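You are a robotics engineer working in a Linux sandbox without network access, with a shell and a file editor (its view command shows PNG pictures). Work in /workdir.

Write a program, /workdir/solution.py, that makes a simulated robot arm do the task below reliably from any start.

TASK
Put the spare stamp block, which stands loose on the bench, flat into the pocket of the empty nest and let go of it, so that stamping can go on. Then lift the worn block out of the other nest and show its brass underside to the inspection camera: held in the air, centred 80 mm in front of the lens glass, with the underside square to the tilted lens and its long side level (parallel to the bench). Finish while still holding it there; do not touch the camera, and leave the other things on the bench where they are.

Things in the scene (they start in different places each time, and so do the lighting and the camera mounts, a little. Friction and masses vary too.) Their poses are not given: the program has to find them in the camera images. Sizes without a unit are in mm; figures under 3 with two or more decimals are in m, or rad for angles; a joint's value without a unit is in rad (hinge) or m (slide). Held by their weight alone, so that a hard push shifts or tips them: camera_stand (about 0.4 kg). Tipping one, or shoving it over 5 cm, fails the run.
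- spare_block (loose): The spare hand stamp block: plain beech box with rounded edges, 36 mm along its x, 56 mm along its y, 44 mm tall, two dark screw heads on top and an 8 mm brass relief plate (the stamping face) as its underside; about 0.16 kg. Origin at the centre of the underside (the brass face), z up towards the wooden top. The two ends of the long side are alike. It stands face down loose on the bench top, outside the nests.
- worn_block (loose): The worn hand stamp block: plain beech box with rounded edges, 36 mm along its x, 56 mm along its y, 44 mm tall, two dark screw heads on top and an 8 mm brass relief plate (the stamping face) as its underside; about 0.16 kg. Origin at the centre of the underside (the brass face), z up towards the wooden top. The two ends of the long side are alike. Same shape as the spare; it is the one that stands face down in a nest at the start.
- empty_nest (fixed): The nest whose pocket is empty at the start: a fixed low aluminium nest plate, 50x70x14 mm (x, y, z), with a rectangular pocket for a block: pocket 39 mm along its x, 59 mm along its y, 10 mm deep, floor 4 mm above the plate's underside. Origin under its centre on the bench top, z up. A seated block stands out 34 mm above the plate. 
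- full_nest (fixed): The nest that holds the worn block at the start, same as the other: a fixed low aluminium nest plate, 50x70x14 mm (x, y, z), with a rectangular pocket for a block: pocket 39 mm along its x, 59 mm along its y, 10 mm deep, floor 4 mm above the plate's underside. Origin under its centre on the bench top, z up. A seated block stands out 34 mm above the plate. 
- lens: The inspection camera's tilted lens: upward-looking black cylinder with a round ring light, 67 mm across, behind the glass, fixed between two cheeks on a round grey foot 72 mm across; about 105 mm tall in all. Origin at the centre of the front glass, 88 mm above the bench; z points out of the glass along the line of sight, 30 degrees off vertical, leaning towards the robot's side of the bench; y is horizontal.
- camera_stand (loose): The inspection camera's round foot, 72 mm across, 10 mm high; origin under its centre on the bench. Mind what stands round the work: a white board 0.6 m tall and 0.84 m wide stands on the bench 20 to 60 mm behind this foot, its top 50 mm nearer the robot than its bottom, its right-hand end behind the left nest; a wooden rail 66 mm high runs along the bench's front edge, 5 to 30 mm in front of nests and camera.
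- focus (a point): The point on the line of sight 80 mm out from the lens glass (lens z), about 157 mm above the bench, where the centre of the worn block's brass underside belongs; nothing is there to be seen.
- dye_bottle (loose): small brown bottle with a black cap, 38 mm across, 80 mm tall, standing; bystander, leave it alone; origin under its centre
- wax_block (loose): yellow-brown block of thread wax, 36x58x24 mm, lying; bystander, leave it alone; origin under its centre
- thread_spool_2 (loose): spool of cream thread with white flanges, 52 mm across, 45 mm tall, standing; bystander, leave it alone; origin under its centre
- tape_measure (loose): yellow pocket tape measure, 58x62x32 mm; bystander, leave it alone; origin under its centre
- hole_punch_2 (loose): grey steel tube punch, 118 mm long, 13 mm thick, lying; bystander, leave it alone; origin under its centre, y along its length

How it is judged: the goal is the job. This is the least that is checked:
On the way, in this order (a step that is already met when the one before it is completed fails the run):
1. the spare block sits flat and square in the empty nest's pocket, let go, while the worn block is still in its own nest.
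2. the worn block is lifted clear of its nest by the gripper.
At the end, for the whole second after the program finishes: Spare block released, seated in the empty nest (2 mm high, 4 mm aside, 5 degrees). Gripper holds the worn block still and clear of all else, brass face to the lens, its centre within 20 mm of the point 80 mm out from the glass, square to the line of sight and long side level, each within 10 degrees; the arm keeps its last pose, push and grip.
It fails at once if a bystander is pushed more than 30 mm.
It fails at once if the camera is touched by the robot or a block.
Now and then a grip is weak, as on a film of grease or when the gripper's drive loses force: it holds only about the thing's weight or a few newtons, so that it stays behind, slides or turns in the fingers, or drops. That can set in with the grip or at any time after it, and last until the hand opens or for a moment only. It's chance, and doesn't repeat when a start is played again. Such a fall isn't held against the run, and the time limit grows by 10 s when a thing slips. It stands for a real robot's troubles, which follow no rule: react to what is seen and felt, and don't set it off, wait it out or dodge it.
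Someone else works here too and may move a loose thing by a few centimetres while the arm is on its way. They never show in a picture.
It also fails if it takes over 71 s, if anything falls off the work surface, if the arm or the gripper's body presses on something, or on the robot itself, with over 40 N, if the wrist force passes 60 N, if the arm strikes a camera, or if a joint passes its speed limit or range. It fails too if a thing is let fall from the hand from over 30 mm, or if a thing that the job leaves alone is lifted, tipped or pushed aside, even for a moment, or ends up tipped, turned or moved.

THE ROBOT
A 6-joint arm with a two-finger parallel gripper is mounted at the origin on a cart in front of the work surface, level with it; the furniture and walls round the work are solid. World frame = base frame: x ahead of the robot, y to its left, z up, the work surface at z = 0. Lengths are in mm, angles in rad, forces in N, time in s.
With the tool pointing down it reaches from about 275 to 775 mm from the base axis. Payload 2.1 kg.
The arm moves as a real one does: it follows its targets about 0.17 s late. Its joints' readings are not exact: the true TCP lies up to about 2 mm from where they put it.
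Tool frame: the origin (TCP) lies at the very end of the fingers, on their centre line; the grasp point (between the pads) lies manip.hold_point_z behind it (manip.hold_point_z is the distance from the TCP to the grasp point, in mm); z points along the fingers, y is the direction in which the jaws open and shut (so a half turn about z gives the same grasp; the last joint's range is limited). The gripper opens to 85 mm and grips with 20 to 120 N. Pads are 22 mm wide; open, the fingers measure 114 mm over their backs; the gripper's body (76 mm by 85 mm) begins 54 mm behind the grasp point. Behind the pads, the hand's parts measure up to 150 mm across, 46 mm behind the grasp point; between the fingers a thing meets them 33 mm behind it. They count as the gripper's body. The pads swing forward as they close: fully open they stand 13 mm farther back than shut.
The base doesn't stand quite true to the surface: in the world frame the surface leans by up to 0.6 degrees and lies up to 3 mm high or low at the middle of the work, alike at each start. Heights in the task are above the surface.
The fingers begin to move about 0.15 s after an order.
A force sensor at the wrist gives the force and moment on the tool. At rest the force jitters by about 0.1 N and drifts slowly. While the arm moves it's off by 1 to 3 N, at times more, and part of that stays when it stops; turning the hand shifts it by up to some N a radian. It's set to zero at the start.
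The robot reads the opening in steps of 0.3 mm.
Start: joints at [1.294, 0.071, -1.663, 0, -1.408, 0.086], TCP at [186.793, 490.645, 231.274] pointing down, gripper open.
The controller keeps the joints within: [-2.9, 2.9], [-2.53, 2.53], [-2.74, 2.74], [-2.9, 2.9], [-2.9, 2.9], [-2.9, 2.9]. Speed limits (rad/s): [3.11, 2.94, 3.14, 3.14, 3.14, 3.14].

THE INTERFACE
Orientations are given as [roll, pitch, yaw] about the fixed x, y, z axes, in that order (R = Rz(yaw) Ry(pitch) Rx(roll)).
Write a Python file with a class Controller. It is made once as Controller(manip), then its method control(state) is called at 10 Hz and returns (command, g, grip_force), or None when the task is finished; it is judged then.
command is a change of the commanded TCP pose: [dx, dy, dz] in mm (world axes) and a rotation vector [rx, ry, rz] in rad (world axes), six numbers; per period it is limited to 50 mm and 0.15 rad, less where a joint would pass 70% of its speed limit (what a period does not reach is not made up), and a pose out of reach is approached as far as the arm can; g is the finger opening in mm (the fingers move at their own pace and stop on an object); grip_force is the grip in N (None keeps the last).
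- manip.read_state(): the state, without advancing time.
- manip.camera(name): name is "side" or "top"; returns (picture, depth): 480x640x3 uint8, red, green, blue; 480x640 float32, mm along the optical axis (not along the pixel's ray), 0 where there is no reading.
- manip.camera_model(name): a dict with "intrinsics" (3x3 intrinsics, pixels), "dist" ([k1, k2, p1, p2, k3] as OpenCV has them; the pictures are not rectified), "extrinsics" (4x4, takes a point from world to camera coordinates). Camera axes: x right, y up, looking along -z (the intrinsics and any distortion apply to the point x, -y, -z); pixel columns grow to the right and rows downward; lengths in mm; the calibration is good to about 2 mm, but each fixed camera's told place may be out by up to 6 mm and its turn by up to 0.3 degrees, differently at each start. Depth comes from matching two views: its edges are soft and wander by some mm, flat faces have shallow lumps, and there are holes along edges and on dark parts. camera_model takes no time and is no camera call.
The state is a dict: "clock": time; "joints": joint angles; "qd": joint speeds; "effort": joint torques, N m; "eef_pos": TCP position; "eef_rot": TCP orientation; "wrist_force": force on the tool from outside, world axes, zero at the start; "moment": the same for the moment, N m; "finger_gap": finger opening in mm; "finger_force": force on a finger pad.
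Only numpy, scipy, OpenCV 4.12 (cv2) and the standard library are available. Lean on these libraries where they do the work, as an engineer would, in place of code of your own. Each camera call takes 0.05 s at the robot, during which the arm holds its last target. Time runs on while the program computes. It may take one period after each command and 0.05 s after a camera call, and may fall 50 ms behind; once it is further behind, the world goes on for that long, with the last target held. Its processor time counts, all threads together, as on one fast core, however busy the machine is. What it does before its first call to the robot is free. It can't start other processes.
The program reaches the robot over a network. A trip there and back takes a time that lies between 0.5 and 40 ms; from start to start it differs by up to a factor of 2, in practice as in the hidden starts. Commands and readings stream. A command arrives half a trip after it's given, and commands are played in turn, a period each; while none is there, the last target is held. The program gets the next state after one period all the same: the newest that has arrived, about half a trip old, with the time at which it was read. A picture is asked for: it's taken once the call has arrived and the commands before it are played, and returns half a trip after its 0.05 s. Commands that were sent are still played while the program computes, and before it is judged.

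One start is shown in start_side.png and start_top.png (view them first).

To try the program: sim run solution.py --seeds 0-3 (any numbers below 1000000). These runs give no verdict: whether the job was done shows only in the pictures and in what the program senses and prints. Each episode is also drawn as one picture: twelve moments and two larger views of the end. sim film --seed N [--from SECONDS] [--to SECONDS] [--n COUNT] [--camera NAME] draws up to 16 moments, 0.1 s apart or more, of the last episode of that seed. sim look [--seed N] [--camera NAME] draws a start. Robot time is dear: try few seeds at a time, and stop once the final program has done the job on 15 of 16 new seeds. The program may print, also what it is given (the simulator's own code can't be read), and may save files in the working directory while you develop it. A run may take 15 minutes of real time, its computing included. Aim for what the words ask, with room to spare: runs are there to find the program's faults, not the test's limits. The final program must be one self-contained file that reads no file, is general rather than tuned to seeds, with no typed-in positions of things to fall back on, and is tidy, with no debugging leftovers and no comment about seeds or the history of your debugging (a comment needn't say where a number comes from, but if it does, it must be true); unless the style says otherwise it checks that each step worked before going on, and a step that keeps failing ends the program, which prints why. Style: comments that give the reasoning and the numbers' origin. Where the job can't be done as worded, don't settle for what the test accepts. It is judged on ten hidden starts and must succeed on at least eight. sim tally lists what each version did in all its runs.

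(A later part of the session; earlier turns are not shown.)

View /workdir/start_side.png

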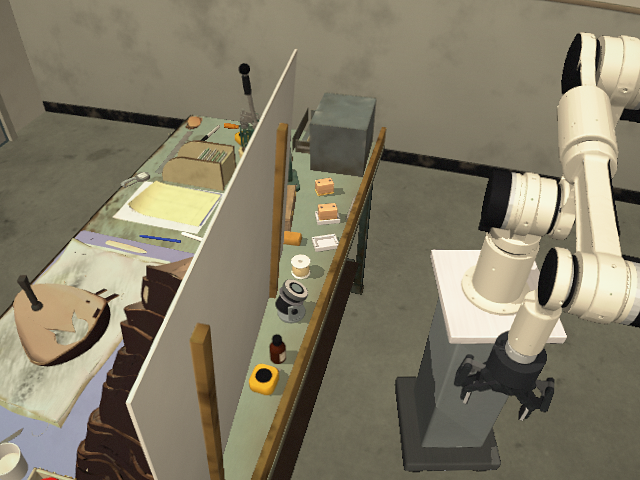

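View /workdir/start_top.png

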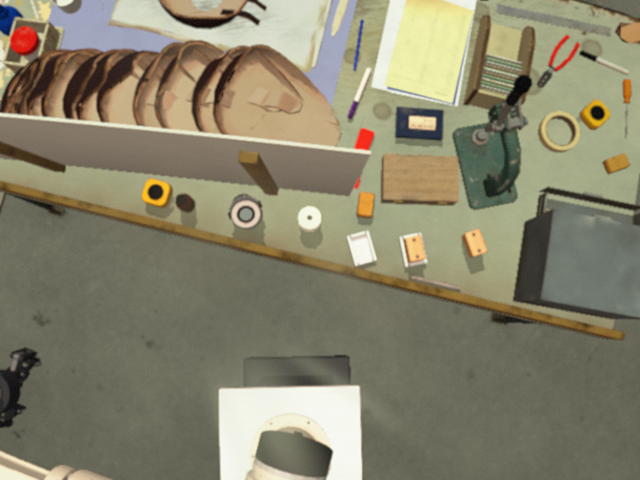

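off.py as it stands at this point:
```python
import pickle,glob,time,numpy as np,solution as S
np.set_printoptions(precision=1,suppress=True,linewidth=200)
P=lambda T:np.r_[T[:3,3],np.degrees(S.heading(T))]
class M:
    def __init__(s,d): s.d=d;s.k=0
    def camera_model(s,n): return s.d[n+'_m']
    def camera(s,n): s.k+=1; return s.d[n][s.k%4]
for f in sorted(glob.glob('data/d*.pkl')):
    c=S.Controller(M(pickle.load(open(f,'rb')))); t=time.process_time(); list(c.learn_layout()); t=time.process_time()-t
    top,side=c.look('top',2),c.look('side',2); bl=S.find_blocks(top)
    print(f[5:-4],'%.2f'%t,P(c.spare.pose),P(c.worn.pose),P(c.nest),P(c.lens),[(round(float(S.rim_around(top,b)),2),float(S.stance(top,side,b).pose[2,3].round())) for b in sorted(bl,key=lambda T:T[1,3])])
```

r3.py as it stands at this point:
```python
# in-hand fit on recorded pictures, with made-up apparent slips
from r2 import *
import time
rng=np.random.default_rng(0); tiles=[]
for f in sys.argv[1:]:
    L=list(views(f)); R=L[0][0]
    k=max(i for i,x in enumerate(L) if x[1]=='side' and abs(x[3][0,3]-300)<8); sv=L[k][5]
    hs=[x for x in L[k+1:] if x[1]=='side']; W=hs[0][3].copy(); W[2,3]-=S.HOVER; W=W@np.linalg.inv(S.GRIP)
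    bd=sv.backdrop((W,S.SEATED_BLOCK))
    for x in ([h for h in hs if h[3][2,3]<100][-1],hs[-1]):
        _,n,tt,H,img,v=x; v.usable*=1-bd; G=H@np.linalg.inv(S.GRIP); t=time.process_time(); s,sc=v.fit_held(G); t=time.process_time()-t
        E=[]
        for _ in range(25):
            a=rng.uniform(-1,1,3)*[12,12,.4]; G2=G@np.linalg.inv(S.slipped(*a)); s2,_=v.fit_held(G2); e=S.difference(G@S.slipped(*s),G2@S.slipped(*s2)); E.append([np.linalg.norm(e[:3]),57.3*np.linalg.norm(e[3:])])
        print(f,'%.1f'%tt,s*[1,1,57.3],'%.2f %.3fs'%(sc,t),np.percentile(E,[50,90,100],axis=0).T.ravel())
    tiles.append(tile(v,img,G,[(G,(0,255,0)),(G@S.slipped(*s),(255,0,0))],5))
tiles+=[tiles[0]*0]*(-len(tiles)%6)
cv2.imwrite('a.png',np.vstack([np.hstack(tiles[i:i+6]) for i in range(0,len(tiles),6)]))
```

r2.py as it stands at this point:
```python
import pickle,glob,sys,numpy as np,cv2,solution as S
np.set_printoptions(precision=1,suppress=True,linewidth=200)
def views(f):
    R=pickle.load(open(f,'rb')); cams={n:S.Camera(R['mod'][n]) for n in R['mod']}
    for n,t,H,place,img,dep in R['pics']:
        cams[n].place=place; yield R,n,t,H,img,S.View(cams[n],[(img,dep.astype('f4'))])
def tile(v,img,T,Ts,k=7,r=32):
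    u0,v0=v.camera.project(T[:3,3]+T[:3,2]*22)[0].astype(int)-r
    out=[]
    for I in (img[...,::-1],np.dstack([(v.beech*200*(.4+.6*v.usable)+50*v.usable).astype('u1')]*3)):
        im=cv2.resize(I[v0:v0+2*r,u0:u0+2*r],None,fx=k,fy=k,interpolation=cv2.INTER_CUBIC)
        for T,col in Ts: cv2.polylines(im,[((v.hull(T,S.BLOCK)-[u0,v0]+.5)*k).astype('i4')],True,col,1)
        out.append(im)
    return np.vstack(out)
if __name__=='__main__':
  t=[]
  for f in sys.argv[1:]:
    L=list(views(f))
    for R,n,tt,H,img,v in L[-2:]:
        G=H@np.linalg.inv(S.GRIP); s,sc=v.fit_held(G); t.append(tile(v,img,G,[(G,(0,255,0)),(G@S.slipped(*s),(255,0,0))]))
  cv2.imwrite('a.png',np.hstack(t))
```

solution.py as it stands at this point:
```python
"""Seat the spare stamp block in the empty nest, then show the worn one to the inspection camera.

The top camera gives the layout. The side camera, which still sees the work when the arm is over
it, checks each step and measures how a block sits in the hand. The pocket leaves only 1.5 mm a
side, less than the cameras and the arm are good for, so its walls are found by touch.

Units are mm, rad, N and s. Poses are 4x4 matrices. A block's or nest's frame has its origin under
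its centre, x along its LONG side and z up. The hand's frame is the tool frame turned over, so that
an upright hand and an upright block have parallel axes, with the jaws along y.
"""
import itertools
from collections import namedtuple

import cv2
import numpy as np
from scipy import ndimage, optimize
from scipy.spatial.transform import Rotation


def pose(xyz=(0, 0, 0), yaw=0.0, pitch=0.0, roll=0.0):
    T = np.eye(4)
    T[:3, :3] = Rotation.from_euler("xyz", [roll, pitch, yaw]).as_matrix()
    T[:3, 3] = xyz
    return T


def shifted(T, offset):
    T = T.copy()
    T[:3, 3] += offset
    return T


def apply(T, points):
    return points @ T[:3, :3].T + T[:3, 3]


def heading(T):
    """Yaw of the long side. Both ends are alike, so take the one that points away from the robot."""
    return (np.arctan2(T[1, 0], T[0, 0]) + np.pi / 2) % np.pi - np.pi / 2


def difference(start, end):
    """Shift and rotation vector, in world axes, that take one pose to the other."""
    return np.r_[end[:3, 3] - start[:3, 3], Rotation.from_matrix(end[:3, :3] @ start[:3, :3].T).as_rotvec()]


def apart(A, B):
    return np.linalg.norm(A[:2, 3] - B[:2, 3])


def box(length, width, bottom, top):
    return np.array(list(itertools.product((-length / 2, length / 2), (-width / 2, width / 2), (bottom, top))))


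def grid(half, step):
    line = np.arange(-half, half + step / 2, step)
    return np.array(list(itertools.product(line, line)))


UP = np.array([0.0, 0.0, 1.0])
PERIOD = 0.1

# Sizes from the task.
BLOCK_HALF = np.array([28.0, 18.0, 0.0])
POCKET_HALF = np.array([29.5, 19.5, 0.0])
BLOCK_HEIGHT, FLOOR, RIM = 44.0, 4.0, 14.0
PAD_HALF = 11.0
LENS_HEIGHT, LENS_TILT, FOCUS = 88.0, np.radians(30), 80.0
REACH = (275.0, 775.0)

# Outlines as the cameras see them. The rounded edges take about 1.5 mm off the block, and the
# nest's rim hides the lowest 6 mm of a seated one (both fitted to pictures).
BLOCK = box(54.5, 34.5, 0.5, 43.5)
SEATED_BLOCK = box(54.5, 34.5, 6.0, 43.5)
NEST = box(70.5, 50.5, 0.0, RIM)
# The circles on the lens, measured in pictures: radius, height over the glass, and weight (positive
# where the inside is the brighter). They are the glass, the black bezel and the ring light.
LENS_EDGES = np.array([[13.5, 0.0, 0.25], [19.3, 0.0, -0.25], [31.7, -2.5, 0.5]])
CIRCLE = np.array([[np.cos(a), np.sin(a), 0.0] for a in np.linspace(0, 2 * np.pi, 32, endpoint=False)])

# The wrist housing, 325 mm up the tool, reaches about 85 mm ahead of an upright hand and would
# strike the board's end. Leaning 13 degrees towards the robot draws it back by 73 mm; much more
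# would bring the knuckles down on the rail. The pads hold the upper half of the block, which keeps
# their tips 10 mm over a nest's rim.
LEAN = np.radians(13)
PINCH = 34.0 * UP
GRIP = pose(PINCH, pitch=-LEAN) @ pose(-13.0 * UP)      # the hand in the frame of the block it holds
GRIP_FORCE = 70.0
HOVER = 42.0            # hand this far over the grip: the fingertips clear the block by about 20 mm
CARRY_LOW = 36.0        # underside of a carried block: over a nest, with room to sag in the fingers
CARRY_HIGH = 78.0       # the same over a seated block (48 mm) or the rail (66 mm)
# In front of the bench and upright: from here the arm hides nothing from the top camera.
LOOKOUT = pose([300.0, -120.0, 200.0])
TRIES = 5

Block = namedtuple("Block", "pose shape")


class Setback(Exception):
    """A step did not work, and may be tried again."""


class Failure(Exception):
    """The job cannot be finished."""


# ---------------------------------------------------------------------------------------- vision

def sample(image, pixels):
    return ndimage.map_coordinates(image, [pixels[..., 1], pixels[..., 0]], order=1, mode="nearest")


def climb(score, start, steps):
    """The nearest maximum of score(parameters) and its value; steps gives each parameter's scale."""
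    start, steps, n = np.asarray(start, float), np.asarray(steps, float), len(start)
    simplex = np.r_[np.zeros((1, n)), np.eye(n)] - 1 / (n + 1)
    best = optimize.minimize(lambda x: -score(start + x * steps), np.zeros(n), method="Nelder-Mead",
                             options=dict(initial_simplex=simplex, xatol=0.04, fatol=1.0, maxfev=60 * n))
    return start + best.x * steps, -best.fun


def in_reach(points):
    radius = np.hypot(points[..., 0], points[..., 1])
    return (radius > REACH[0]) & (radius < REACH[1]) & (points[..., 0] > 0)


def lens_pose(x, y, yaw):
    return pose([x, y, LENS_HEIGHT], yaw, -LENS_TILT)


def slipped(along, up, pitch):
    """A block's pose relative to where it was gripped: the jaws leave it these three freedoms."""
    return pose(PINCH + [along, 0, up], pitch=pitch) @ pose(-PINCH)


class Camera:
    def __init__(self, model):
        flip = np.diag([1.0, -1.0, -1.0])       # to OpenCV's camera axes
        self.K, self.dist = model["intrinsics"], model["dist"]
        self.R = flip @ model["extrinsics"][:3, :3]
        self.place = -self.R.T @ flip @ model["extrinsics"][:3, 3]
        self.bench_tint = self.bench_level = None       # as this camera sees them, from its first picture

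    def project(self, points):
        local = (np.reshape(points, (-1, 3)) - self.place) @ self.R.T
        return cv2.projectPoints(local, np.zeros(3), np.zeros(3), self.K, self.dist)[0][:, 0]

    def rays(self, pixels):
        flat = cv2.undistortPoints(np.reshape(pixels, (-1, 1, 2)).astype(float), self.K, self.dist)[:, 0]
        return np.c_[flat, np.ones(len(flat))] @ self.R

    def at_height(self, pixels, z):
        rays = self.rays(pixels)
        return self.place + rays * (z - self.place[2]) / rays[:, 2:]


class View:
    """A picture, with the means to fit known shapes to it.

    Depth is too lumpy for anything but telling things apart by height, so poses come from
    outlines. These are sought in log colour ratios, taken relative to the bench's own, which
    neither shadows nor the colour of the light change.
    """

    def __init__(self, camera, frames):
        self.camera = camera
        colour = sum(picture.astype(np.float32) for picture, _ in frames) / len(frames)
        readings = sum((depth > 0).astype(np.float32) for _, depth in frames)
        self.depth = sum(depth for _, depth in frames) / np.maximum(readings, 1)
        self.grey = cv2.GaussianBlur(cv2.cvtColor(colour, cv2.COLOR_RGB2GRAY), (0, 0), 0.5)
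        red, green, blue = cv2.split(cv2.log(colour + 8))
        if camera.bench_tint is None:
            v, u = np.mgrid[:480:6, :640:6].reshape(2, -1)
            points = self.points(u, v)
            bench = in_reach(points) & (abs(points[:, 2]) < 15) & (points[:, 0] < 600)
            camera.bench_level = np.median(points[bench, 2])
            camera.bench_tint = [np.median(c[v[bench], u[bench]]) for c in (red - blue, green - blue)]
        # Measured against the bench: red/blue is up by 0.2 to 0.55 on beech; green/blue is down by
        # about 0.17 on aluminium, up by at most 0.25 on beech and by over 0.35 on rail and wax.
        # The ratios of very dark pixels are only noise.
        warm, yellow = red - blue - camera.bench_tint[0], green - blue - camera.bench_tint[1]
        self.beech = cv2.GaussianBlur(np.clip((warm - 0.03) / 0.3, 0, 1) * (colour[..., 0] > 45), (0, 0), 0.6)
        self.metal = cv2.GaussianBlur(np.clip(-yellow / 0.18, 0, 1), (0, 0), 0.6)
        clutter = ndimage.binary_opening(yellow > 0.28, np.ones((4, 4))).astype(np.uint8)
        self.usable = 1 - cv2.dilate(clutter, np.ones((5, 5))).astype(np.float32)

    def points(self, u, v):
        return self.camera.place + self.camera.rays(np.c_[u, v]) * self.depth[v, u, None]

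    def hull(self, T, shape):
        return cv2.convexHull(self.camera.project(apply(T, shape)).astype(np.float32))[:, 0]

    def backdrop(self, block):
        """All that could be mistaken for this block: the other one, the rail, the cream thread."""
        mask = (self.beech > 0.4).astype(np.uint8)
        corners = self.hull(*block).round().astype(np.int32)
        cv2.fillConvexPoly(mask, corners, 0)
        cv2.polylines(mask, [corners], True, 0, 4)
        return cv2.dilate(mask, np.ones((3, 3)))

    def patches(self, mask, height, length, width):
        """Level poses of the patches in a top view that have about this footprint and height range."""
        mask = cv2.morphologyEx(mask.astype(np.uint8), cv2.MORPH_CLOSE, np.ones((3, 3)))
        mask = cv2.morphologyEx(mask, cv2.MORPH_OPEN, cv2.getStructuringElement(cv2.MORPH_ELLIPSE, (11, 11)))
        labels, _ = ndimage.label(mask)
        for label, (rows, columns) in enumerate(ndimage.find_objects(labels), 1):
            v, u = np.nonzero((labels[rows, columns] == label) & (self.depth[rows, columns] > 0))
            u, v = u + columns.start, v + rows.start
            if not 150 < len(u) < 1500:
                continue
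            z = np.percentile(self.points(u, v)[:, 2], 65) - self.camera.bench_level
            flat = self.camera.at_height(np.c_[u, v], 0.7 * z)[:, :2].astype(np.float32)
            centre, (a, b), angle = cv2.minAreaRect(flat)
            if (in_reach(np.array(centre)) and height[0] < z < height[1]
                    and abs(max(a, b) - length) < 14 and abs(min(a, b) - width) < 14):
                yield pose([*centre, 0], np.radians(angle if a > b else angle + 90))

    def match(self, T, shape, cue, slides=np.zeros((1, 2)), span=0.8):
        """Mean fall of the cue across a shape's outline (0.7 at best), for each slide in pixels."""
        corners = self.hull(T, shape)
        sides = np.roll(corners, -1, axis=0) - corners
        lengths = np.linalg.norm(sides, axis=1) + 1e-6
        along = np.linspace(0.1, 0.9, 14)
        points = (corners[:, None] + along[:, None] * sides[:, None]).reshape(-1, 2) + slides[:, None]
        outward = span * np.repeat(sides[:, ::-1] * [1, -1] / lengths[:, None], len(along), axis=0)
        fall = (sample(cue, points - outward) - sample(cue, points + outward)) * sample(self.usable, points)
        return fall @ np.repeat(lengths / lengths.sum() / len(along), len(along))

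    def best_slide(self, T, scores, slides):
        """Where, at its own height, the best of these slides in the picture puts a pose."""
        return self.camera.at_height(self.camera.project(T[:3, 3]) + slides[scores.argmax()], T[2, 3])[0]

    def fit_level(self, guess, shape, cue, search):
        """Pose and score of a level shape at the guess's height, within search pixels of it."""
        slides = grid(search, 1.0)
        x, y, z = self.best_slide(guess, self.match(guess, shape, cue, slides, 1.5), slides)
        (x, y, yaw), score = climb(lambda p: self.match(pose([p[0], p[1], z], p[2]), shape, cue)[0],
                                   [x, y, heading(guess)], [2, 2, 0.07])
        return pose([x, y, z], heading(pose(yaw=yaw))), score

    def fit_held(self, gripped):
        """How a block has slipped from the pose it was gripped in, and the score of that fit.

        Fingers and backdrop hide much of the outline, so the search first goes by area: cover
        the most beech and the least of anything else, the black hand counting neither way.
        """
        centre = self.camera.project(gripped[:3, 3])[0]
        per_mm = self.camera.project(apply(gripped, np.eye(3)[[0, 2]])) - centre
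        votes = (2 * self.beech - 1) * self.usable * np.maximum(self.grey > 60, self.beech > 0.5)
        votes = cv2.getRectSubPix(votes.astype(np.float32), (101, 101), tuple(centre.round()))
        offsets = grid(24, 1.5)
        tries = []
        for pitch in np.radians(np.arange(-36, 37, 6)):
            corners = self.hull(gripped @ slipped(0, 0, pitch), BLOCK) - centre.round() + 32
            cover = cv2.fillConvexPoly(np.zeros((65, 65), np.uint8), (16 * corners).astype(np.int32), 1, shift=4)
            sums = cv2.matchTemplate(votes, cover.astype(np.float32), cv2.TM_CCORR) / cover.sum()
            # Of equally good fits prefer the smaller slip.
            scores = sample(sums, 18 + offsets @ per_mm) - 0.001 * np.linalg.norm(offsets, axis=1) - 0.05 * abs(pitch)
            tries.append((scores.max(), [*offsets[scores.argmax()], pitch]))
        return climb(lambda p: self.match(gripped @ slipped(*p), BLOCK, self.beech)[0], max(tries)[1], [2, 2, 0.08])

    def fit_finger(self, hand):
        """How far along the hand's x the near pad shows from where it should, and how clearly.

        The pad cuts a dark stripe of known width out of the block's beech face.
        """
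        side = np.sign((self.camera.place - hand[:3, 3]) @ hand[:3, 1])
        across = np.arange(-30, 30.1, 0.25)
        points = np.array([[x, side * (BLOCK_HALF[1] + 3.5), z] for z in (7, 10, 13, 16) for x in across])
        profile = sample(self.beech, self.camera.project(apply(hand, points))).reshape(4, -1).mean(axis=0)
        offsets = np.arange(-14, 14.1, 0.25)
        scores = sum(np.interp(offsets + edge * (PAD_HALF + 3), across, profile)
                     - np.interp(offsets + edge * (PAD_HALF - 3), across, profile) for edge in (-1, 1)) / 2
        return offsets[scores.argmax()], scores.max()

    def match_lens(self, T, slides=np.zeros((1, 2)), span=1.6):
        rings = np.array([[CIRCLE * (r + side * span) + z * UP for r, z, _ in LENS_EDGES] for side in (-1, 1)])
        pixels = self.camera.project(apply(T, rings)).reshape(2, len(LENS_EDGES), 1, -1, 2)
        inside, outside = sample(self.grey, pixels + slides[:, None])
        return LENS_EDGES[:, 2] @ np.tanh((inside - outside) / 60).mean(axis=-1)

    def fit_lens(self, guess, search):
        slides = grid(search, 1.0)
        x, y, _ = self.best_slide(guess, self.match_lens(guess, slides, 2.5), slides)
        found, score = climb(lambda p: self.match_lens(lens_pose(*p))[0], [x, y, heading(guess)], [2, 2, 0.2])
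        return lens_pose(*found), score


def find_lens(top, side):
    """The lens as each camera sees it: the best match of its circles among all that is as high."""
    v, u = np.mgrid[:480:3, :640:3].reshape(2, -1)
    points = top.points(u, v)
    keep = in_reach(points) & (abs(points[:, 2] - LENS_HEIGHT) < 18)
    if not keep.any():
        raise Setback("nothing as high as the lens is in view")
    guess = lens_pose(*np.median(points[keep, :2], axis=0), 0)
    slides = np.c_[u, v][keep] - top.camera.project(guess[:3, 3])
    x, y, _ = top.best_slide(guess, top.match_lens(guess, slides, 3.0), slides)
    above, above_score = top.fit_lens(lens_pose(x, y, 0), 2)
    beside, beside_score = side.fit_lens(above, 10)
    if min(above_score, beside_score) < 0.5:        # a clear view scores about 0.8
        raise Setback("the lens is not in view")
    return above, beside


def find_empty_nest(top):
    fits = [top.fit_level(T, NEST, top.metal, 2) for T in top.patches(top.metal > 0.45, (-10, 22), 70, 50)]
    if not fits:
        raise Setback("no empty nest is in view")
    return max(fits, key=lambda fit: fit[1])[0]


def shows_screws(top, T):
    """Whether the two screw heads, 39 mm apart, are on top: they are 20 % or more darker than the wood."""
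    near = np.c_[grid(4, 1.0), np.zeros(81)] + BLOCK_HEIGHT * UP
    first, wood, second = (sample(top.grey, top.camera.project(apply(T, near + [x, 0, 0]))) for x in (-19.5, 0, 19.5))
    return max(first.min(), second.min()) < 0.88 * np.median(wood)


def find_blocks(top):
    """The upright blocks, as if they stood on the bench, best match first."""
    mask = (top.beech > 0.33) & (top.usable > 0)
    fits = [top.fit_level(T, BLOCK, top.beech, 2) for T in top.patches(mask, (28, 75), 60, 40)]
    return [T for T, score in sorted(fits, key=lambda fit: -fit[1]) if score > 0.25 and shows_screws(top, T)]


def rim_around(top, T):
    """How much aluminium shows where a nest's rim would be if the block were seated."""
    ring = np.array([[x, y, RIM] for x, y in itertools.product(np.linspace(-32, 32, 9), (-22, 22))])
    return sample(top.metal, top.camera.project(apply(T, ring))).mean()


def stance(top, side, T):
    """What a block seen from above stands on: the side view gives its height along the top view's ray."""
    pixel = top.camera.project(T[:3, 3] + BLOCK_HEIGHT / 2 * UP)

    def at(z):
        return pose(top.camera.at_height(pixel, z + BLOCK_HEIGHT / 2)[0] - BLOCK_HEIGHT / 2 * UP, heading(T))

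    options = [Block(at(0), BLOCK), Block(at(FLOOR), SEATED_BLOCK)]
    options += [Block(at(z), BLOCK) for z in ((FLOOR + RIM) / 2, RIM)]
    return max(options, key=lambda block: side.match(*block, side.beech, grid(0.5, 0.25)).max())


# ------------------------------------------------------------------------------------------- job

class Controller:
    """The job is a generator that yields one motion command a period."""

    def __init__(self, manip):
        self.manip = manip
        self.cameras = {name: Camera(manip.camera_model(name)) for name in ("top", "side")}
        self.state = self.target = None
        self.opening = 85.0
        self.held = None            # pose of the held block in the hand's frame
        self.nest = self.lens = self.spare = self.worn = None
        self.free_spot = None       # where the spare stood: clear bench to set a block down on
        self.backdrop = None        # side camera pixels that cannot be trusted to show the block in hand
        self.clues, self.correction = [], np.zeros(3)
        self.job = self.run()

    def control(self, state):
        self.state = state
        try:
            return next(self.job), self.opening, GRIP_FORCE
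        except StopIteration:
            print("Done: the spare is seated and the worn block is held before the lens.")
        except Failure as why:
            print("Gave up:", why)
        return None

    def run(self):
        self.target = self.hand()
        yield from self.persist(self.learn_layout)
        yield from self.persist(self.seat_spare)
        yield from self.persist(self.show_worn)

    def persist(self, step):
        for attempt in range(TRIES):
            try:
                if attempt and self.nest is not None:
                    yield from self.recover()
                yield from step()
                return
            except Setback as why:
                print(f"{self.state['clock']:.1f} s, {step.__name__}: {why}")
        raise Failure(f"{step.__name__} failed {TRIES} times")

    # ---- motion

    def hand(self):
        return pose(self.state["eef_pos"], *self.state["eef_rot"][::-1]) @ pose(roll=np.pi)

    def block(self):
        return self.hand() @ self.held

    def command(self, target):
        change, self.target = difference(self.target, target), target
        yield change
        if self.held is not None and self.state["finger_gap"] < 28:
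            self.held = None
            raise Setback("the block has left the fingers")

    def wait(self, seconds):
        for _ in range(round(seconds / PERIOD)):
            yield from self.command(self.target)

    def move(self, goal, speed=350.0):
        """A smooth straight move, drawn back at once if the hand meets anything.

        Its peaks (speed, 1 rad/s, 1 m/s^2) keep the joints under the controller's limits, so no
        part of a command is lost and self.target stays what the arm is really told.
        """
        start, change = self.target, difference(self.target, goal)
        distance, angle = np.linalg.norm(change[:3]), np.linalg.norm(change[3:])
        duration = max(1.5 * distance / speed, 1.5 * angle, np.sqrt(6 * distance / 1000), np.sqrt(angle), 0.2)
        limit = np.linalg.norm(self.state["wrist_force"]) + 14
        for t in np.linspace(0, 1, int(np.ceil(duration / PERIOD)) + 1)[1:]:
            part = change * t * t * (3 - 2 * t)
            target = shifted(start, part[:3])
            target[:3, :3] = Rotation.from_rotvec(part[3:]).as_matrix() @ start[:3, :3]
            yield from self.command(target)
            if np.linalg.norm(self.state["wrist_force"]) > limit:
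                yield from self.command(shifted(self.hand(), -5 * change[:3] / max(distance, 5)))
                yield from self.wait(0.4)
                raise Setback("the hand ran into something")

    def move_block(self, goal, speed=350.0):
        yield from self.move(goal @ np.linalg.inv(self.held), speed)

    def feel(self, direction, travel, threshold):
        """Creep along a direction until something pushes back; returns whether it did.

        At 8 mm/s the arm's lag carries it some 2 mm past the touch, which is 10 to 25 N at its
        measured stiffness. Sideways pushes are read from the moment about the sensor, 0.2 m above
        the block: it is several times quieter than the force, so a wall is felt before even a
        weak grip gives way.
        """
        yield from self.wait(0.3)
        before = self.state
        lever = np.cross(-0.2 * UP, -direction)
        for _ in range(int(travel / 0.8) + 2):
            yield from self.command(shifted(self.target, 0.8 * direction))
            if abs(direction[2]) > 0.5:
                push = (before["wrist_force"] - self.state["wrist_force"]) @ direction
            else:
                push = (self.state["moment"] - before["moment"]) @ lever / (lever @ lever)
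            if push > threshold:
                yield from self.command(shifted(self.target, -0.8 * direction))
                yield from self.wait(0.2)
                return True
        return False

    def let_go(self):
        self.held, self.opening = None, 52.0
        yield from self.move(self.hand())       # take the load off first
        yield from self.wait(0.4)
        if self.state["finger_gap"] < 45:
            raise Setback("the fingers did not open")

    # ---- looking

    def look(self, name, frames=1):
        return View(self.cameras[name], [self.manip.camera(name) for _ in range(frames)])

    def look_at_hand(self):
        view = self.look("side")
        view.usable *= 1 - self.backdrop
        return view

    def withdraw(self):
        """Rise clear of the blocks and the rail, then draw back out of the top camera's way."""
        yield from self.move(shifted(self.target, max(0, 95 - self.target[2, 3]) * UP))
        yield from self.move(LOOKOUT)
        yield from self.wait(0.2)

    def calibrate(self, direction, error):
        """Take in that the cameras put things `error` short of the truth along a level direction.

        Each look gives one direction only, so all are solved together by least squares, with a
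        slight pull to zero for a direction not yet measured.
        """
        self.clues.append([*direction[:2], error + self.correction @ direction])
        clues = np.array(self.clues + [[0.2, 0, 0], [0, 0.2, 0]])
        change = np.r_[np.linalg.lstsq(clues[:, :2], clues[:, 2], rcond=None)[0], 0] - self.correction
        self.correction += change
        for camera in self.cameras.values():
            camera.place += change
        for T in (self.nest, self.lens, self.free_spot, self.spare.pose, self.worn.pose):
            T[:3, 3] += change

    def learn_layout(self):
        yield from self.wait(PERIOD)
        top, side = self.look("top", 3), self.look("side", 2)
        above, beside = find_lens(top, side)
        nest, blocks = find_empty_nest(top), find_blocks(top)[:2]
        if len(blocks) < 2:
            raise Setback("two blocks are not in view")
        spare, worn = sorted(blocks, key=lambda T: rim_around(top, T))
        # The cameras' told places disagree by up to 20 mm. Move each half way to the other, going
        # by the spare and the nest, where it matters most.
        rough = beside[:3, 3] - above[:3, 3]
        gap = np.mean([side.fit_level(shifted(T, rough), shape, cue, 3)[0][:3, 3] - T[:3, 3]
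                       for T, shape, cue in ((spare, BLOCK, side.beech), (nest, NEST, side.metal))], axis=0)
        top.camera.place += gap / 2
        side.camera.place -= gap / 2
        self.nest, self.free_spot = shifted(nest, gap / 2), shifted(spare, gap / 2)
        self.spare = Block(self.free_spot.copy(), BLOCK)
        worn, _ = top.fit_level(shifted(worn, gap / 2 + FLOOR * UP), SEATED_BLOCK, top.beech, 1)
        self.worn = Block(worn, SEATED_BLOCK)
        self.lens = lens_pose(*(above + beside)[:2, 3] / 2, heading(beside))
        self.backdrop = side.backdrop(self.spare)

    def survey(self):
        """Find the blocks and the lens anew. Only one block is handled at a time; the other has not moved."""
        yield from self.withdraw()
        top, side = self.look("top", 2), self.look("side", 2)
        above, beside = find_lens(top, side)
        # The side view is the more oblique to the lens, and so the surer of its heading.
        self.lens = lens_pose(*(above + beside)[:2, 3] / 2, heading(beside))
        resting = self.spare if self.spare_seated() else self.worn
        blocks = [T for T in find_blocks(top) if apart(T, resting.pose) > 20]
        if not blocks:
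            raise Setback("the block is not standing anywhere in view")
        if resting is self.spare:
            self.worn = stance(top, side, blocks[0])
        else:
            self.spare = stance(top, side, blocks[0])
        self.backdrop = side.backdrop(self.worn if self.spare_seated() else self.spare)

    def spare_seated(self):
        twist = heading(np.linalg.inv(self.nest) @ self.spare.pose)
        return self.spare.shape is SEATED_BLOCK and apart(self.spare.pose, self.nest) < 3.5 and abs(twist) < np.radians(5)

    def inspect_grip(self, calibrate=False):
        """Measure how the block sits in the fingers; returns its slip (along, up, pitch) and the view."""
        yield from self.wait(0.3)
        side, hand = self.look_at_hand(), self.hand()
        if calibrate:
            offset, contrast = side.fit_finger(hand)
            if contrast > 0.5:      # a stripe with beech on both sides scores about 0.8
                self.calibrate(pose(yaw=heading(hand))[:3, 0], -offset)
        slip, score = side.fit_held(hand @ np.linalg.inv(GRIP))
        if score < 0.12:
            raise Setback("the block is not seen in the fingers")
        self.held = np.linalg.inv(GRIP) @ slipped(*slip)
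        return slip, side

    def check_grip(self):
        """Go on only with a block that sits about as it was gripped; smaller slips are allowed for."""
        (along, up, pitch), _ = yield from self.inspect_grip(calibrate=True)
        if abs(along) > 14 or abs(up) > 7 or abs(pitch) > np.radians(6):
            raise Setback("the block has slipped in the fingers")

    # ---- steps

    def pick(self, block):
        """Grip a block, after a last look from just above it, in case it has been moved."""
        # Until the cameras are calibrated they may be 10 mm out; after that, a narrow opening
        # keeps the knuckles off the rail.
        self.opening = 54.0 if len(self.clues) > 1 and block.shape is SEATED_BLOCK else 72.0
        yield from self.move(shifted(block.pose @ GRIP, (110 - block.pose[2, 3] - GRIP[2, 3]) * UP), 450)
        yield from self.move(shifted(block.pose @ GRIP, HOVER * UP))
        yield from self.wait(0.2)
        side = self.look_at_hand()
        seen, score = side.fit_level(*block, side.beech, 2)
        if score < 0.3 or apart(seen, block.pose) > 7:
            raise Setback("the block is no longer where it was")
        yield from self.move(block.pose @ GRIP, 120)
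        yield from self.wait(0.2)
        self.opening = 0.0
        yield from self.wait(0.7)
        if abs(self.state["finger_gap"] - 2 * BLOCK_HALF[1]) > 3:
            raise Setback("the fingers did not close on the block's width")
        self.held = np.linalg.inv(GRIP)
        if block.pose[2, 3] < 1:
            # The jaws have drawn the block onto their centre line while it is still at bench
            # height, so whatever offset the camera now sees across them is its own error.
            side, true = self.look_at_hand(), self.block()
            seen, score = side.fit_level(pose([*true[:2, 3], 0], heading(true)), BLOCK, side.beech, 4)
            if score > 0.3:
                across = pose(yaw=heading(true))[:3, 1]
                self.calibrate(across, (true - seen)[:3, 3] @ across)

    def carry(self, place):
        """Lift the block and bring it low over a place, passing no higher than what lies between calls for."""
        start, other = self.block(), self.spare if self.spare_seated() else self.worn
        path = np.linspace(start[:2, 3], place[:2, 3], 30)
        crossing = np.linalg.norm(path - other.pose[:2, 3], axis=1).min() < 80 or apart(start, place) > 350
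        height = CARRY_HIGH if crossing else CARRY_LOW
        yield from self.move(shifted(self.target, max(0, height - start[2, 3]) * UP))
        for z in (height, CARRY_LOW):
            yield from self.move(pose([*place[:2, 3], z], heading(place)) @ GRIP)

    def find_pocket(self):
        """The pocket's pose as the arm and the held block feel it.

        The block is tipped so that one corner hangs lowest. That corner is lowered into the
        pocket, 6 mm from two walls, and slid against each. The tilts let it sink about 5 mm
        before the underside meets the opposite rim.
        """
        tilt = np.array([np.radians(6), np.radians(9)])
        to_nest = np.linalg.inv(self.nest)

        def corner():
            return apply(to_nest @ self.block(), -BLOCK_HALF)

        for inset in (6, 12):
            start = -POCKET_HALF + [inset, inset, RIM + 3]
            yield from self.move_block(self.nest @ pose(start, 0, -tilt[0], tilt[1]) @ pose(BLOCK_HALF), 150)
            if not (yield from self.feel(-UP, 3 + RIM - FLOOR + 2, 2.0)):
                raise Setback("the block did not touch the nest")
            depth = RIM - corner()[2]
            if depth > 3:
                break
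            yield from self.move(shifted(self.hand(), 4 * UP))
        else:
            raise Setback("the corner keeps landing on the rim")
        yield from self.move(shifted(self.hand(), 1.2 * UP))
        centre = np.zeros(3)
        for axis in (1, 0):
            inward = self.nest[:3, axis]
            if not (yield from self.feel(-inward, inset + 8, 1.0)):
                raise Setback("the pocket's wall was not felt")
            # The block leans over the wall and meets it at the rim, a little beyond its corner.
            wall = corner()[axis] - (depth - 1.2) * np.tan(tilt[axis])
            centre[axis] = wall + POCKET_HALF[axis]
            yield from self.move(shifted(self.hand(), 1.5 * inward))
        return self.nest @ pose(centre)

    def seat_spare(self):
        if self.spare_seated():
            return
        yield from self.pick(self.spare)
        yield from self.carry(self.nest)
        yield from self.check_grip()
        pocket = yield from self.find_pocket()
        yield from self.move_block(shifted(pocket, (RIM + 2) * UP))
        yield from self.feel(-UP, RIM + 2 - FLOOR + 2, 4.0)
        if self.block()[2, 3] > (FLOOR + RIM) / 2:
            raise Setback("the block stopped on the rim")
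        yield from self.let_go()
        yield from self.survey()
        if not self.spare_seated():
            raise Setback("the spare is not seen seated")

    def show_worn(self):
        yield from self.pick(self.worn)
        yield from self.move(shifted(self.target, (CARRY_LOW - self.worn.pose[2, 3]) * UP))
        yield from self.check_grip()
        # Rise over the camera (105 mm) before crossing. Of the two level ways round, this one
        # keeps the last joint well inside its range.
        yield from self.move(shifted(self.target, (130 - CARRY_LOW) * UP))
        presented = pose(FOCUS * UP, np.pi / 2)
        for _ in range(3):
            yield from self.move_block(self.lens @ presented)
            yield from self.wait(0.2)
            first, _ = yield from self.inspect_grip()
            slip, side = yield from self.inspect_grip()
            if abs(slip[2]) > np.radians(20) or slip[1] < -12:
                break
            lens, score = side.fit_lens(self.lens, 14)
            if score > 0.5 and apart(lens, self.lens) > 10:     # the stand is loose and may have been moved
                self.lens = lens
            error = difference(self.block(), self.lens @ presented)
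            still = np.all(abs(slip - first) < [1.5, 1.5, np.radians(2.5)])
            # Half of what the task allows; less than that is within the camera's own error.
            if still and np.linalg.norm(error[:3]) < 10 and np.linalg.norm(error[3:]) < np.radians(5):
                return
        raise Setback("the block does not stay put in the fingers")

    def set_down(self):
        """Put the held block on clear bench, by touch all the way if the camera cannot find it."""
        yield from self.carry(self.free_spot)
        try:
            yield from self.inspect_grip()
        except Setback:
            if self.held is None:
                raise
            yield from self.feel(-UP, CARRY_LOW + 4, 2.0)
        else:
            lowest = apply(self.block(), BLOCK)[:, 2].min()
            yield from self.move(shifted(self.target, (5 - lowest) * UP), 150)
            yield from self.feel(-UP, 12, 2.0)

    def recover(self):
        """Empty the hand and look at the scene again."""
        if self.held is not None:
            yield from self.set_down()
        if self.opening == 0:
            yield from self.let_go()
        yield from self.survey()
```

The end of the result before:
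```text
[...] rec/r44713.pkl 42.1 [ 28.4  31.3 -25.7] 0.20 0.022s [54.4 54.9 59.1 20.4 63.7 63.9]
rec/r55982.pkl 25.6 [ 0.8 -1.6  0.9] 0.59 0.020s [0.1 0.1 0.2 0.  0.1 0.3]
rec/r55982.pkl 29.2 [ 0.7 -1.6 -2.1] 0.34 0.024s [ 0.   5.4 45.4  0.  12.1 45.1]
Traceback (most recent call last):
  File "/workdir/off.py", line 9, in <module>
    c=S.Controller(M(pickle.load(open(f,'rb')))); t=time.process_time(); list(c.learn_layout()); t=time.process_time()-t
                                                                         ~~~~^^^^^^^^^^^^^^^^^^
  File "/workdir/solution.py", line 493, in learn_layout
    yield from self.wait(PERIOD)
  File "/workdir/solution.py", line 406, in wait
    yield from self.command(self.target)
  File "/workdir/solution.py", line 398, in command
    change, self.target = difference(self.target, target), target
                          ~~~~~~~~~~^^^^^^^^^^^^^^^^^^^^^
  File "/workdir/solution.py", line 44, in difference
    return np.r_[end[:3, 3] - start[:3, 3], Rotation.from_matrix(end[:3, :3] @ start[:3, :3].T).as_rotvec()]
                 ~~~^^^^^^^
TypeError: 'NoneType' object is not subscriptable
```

```bash
cd /workdir; sed -i 's/t=time.process_time(); list/c.target=np.eye(4); t=time.process_time(); list/' off.py; OMP_NUM_THREADS=1 python3 off.py | cut -c1-8,125-; sed -i 's/\],5))/],7,45))/; s/len(tiles)%6/len(tiles)%3/; s/i+6\]/i+3]/; s/len(tiles),6/len(tiles),3/' r3.py;  python3 r3.py rec/r*.pkl >/dev/null
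```

View /workdir/a.png

```text
d00 0.11 [(0.03, 0.0), (0.31, 4.0)]
d01 0.11 [(0.01, 0.0), (0.45, 4.0)]
d02 0.10 [(0.0, 0.0), (0.65, 4.0)]
d03 0.10 [(0.01, 0.0), (0.66, 4.0)]
d04 0.11 [(0.02, 0.0), (0.93, 4.0)]
d05 0.11 [(0.02, 0.0), (0.66, 4.0)]
d40585 0.6] [(0.02, 0.0), (0.7, 4.0)]
d41734 0.1] [(0.0, 0.0), (0.79, 4.0)]
d42769 0.1] [(0.02, 0.0), (0.59, 4.0)]
d42855 0.9] [(0.03, 0.0), (0.47, 4.0)]
d46169 0.1] [(0.01, 0.0), (0.78, 4.0)]
d48042 0.8] [(0.02, 0.0), (0.85, 4.0)]
d50125 0.9] [(0.02, 0.0), (0.82, 4.0)]
d57731 0. ] [(0.01, 0.0), (0.7, 4.0)]
d62633 0.4] [(0.0, 0.0), (0.36, 4.0)]
d64536 0.3] [(0.01, 0.0), (0.65, 4.0)]
d67137 0.7] [(0.05, 0.0), (0.77, 4.0)]
d74100 0.8] [(0.0, 0.0), (0.21, 4.0)]
d77698 0.4] [(0.01, 0.0), (0.67, 4.0)]
d80264 0.5] [(0.01, 0.0), (0.63, 4.0)]
d87258 0.9] [(0.01, 0.0), (0.52, 4.0)]
d95851 0.3] [(0.01, 0.0), (0.72, 4.0)]
```

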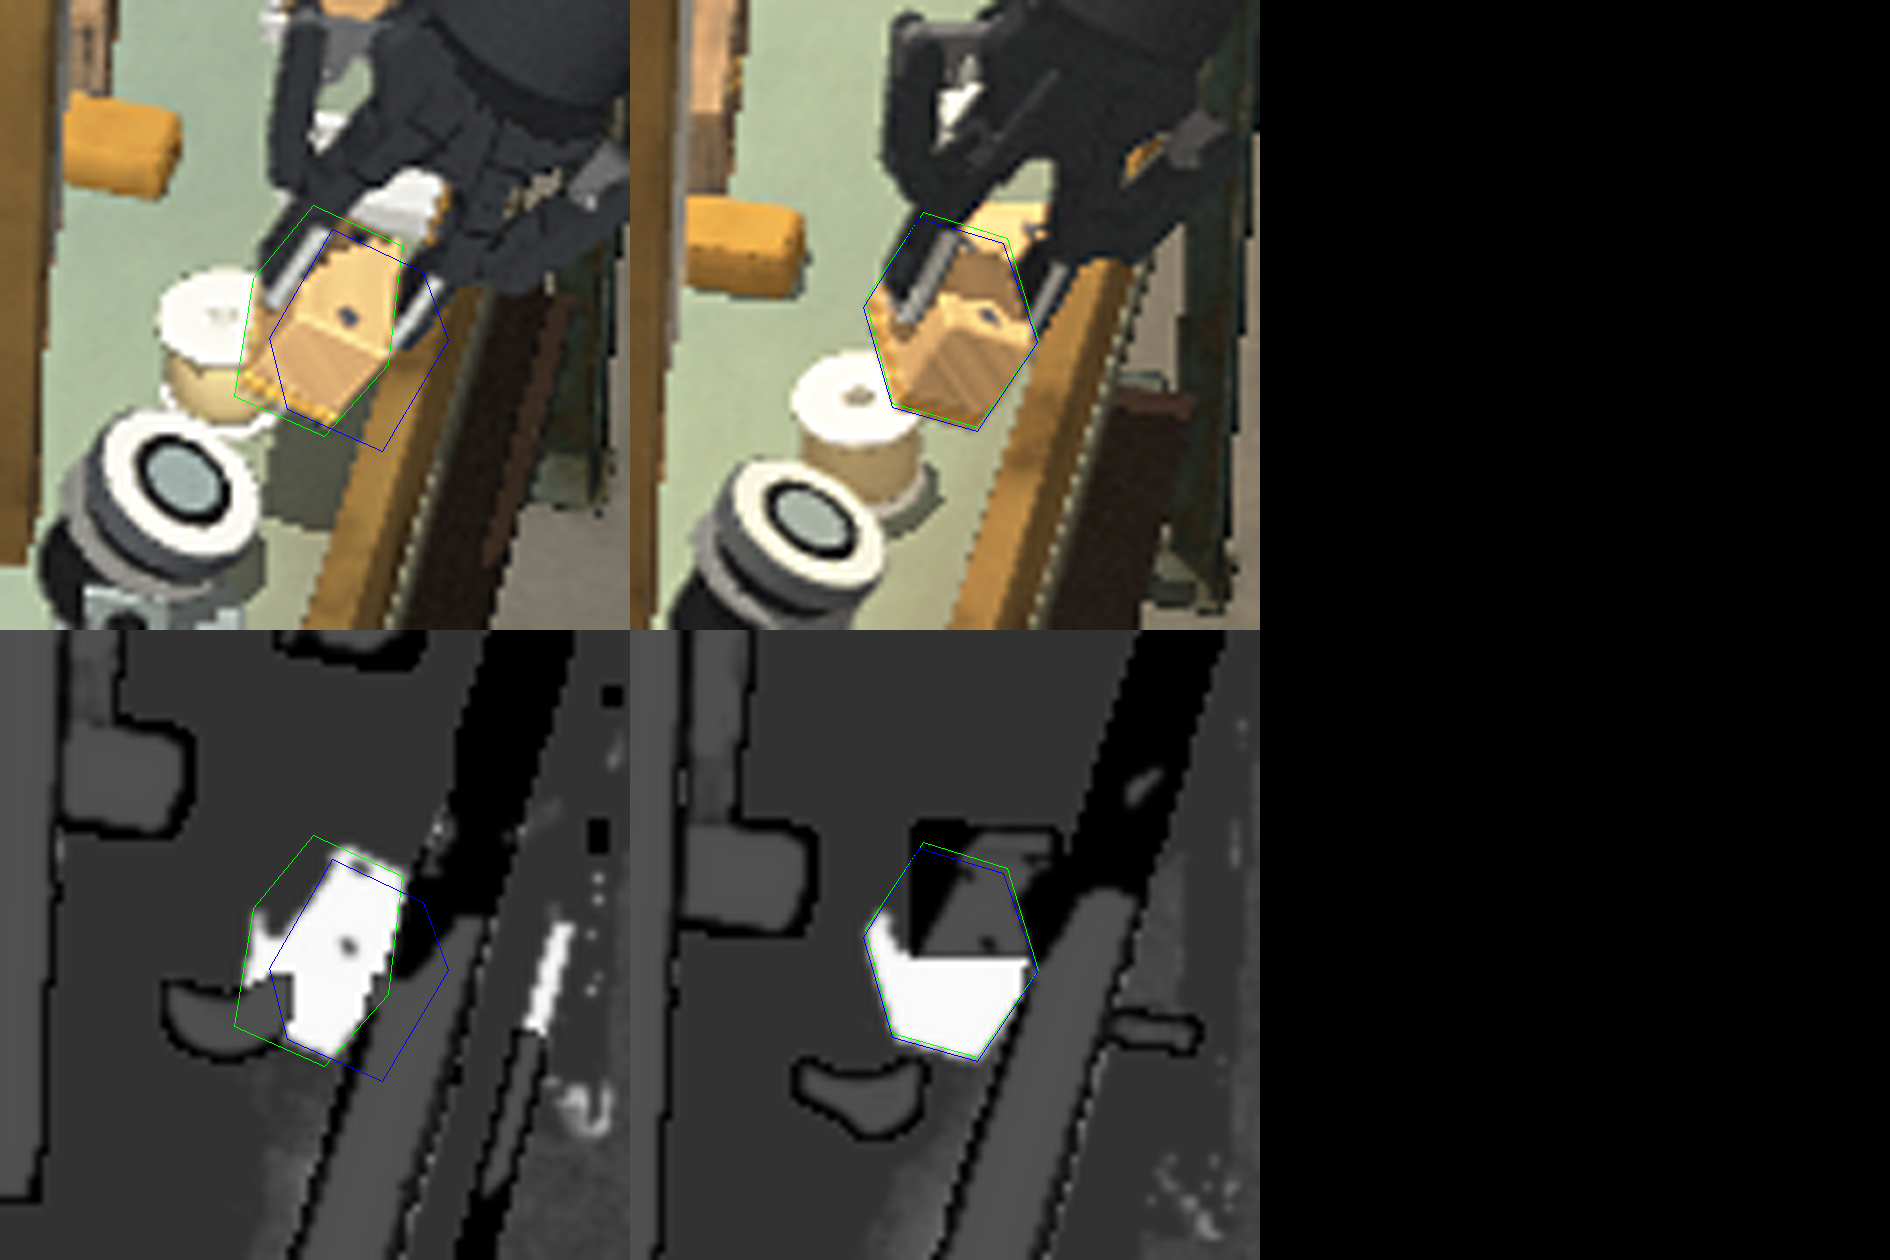

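```bash
cd /workdir; cat > ed.py <<'E'
s=open('solution.py').read()
def rep(a,b):
    global s
    assert s.count(a)>=1,a
    s=s.replace(a,b)
def between(a,b,new):
    global s
    i=s.index(a); j=s.index(b,i); s=s[:i]+new+s[j:]
def save(): open('solution.py','w').write(s)
E
python3 - <<'E'
exec(open('ed.py').read())
between("        self.beech = cv2","    def points",'''        beech = np.clip((warm - 0.03) / 0.3, 0, 1) * (colour[..., 0] > 45)
        self.tint = np.array([warm - yellow, yellow])
        if backdrop is None:
            clutter = cv2.morphologyEx((yellow > 0.28).astype(np.uint8), cv2.MORPH_OPEN, np.ones((4, 4)))
            self.usable = 1 - cv2.dilate(clutter, np.ones((5, 5))).astype(np.float32)
        else:
            # Rail and thread are much like beech, but they were there before: keep what has changed hue.
            beech *= np.clip((np.hypot(*(self.tint - backdrop.tint)) - 0.05) / 0.05, 0, 1)
            self.usable = backdrop.usable
        self.beech = cv2.GaussianBlur(beech, (0, 0), 0.6)
        self.metal = cv2.GaussianBlur(np.clip(-yellow / 0.18, 0, 1), (0, 0), 0.6)

''')
rep("def __init__(self, camera, frames):","def __init__(self, camera, frames, backdrop=None):")
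between("    def backdrop(self","    def patches",'''    def cover(self, T, shape):
        """The pixels that a shape covers, and two more all round."""
        corners = self.hull(T, shape).round().astype(np.int32)
        mask = cv2.fillConvexPoly(np.zeros(self.grey.shape, np.uint8), corners, 1)
        return cv2.dilate(mask, np.ones((5, 5))) > 0

    def backdrop(self, block, other):
        """The scene without the block that is to be handled. In front of its twin, nothing can be told."""
        return Backdrop(self.tint * ~self.cover(*block), 1 - self.cover(*other).astype(np.float32))

''')
rep('Block = namedtuple("Block", "pose shape")\n','Block = namedtuple("Block", "pose shape")\nBackdrop = namedtuple("Backdrop", "tint usable")\n')
rep("self.tint * ~self.cover(*block)","np.where(self.cover(*block), -1, self.tint)")
rep("""        Fingers and backdrop hide much of the outline, so the search first goes by area: cover
        the most beech and the least of anything else, the black hand counting neither way.
""","""        The fingers hide much of the outline, so the search first goes by area: cover the most
        beech and the least of anything else, the black hand and its pads counting neither way.
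""")
rep("""        votes = (2 * self.beech - 1) * self.usable * np.maximum(self.grey > 60, self.beech > 0.5)
""","""        hand = (self.grey < 60) | self.cover(gripped @ GRIP, PADS)
        votes = (2 * self.beech - 1) * self.usable * (~hand | (self.beech > 0.5))
""")
rep("# The circles on the lens","PADS = box(2 * PAD_HALF, 50.0, 0.0, 38.0)       # both, shut on a block, in the hand's frame\n# The circles on the lens")
between("    def look(self","    def withdraw",'''    def look(self, name, frames):
        return View(self.cameras[name], [self.manip.camera(name) for _ in range(frames)])

    def look_at_hand(self):
        return View(self.cameras["side"], [self.manip.camera("side")], self.backdrop)

''')
rep("side.backdrop(self.spare)\n","side.backdrop(self.spare, self.worn)\n")
rep("side.backdrop(self.worn if self.spare_seated() else self.spare)","side.backdrop(*self.blocks())")
rep("resting = self.spare if self.spare_seated() else self.worn","_, resting = self.blocks()")
rep("start, other = self.block(), self.spare if self.spare_seated() else self.worn","start, (_, other) = self.block(), self.blocks()")
rep("    def inspect_grip(",'''    def blocks(self):
        """The block to be handled next, and the other."""
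        return (self.worn, self.spare) if self.spare_seated() else (self.spare, self.worn)

    def inspect_grip(''')
rep("# side camera pixels that cannot be trusted to show the block in hand","# the side view before the pick")
rep("    def move(self, goal",'''    def settle(self):
        """Let the arm catch up in free air. What a joint's limit took off a command is never made up,
        so if the arm then stands well off its target, believe the arm."""
        yield from self.wait(0.3)
        error = difference(self.target, self.hand())
        if np.linalg.norm(error[:3]) > 2.5 or np.linalg.norm(error[3:]) > np.radians(1):
            yield from self.wait(0.2)
            self.target = self.hand()

    def move(self, goal''')
rep("""        Its peaks (speed, 1 rad/s, 1 m/s^2) keep the joints under the controller's limits, so no
        part of a command is lost and self.target stays what the arm is really told.
""","""        Its peaks (speed, 1 rad/s, 1 m/s^2) keep the joints to about half their speed limits.
""")
rep("self.move(LOOKOUT)\n        yield from self.wait(0.2)","self.move(LOOKOUT)\n        yield from self.settle()")
rep("HOVER * UP))\n        yield from self.wait(0.2)","HOVER * UP))\n        yield from self.settle()")
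rep("        yield from self.wait(0.3)\n        side, hand","        yield from self.settle()\n        side, hand")
save()
r=open('r2.py').read()
r=r.replace("yield R,n,t,H,img,S.View(cams[n],[(img,dep.astype('f4'))])","import copy; c=cams[n]; v=S.View(c,[(img,dep.astype('f4'))]); v.camera=copy.deepcopy(c); v.fr=[(img,dep.astype('f4'))]; yield R,n,t,H,img,v")
open('r2.py','w').write(r)
r=open('r3.py').read()
r=r.replace("sv.backdrop((W,S.SEATED_BLOCK))","sv.backdrop((W,S.SEATED_BLOCK),(S.shifted(R['nest'],[0,0,4]),S.SEATED_BLOCK))").replace("v.usable*=1-bd;","v=S.View(v.camera,v.fr,bd);")
open('r3.py','w').write(r)
E
OMP_NUM_THREADS=1 python3 r3.py rec/r*.pkl
```

View /workdir/a.png

```text
rec/r44713.pkl 37.9 [-0.9 -0.3 -1.3] 0.51 0.019s [0.1 0.1 0.1 0.1 0.2 0.3]
rec/r44713.pkl 42.1 [-1.8  2.3 -2.1] 0.52 0.025s [ 0.1  7.  18.   0.1 24.6 56.4]
rec/r55982.pkl 25.6 [ 0.7 -1.6  0.8] 0.60 0.021s [0.1 0.1 0.2 0.1 0.2 0.5]
rec/r55982.pkl 29.2 [ 1.1 -1.2 -2.8] 0.40 0.018s [0.1 0.1 0.1 0.1 0.2 0.2]
```

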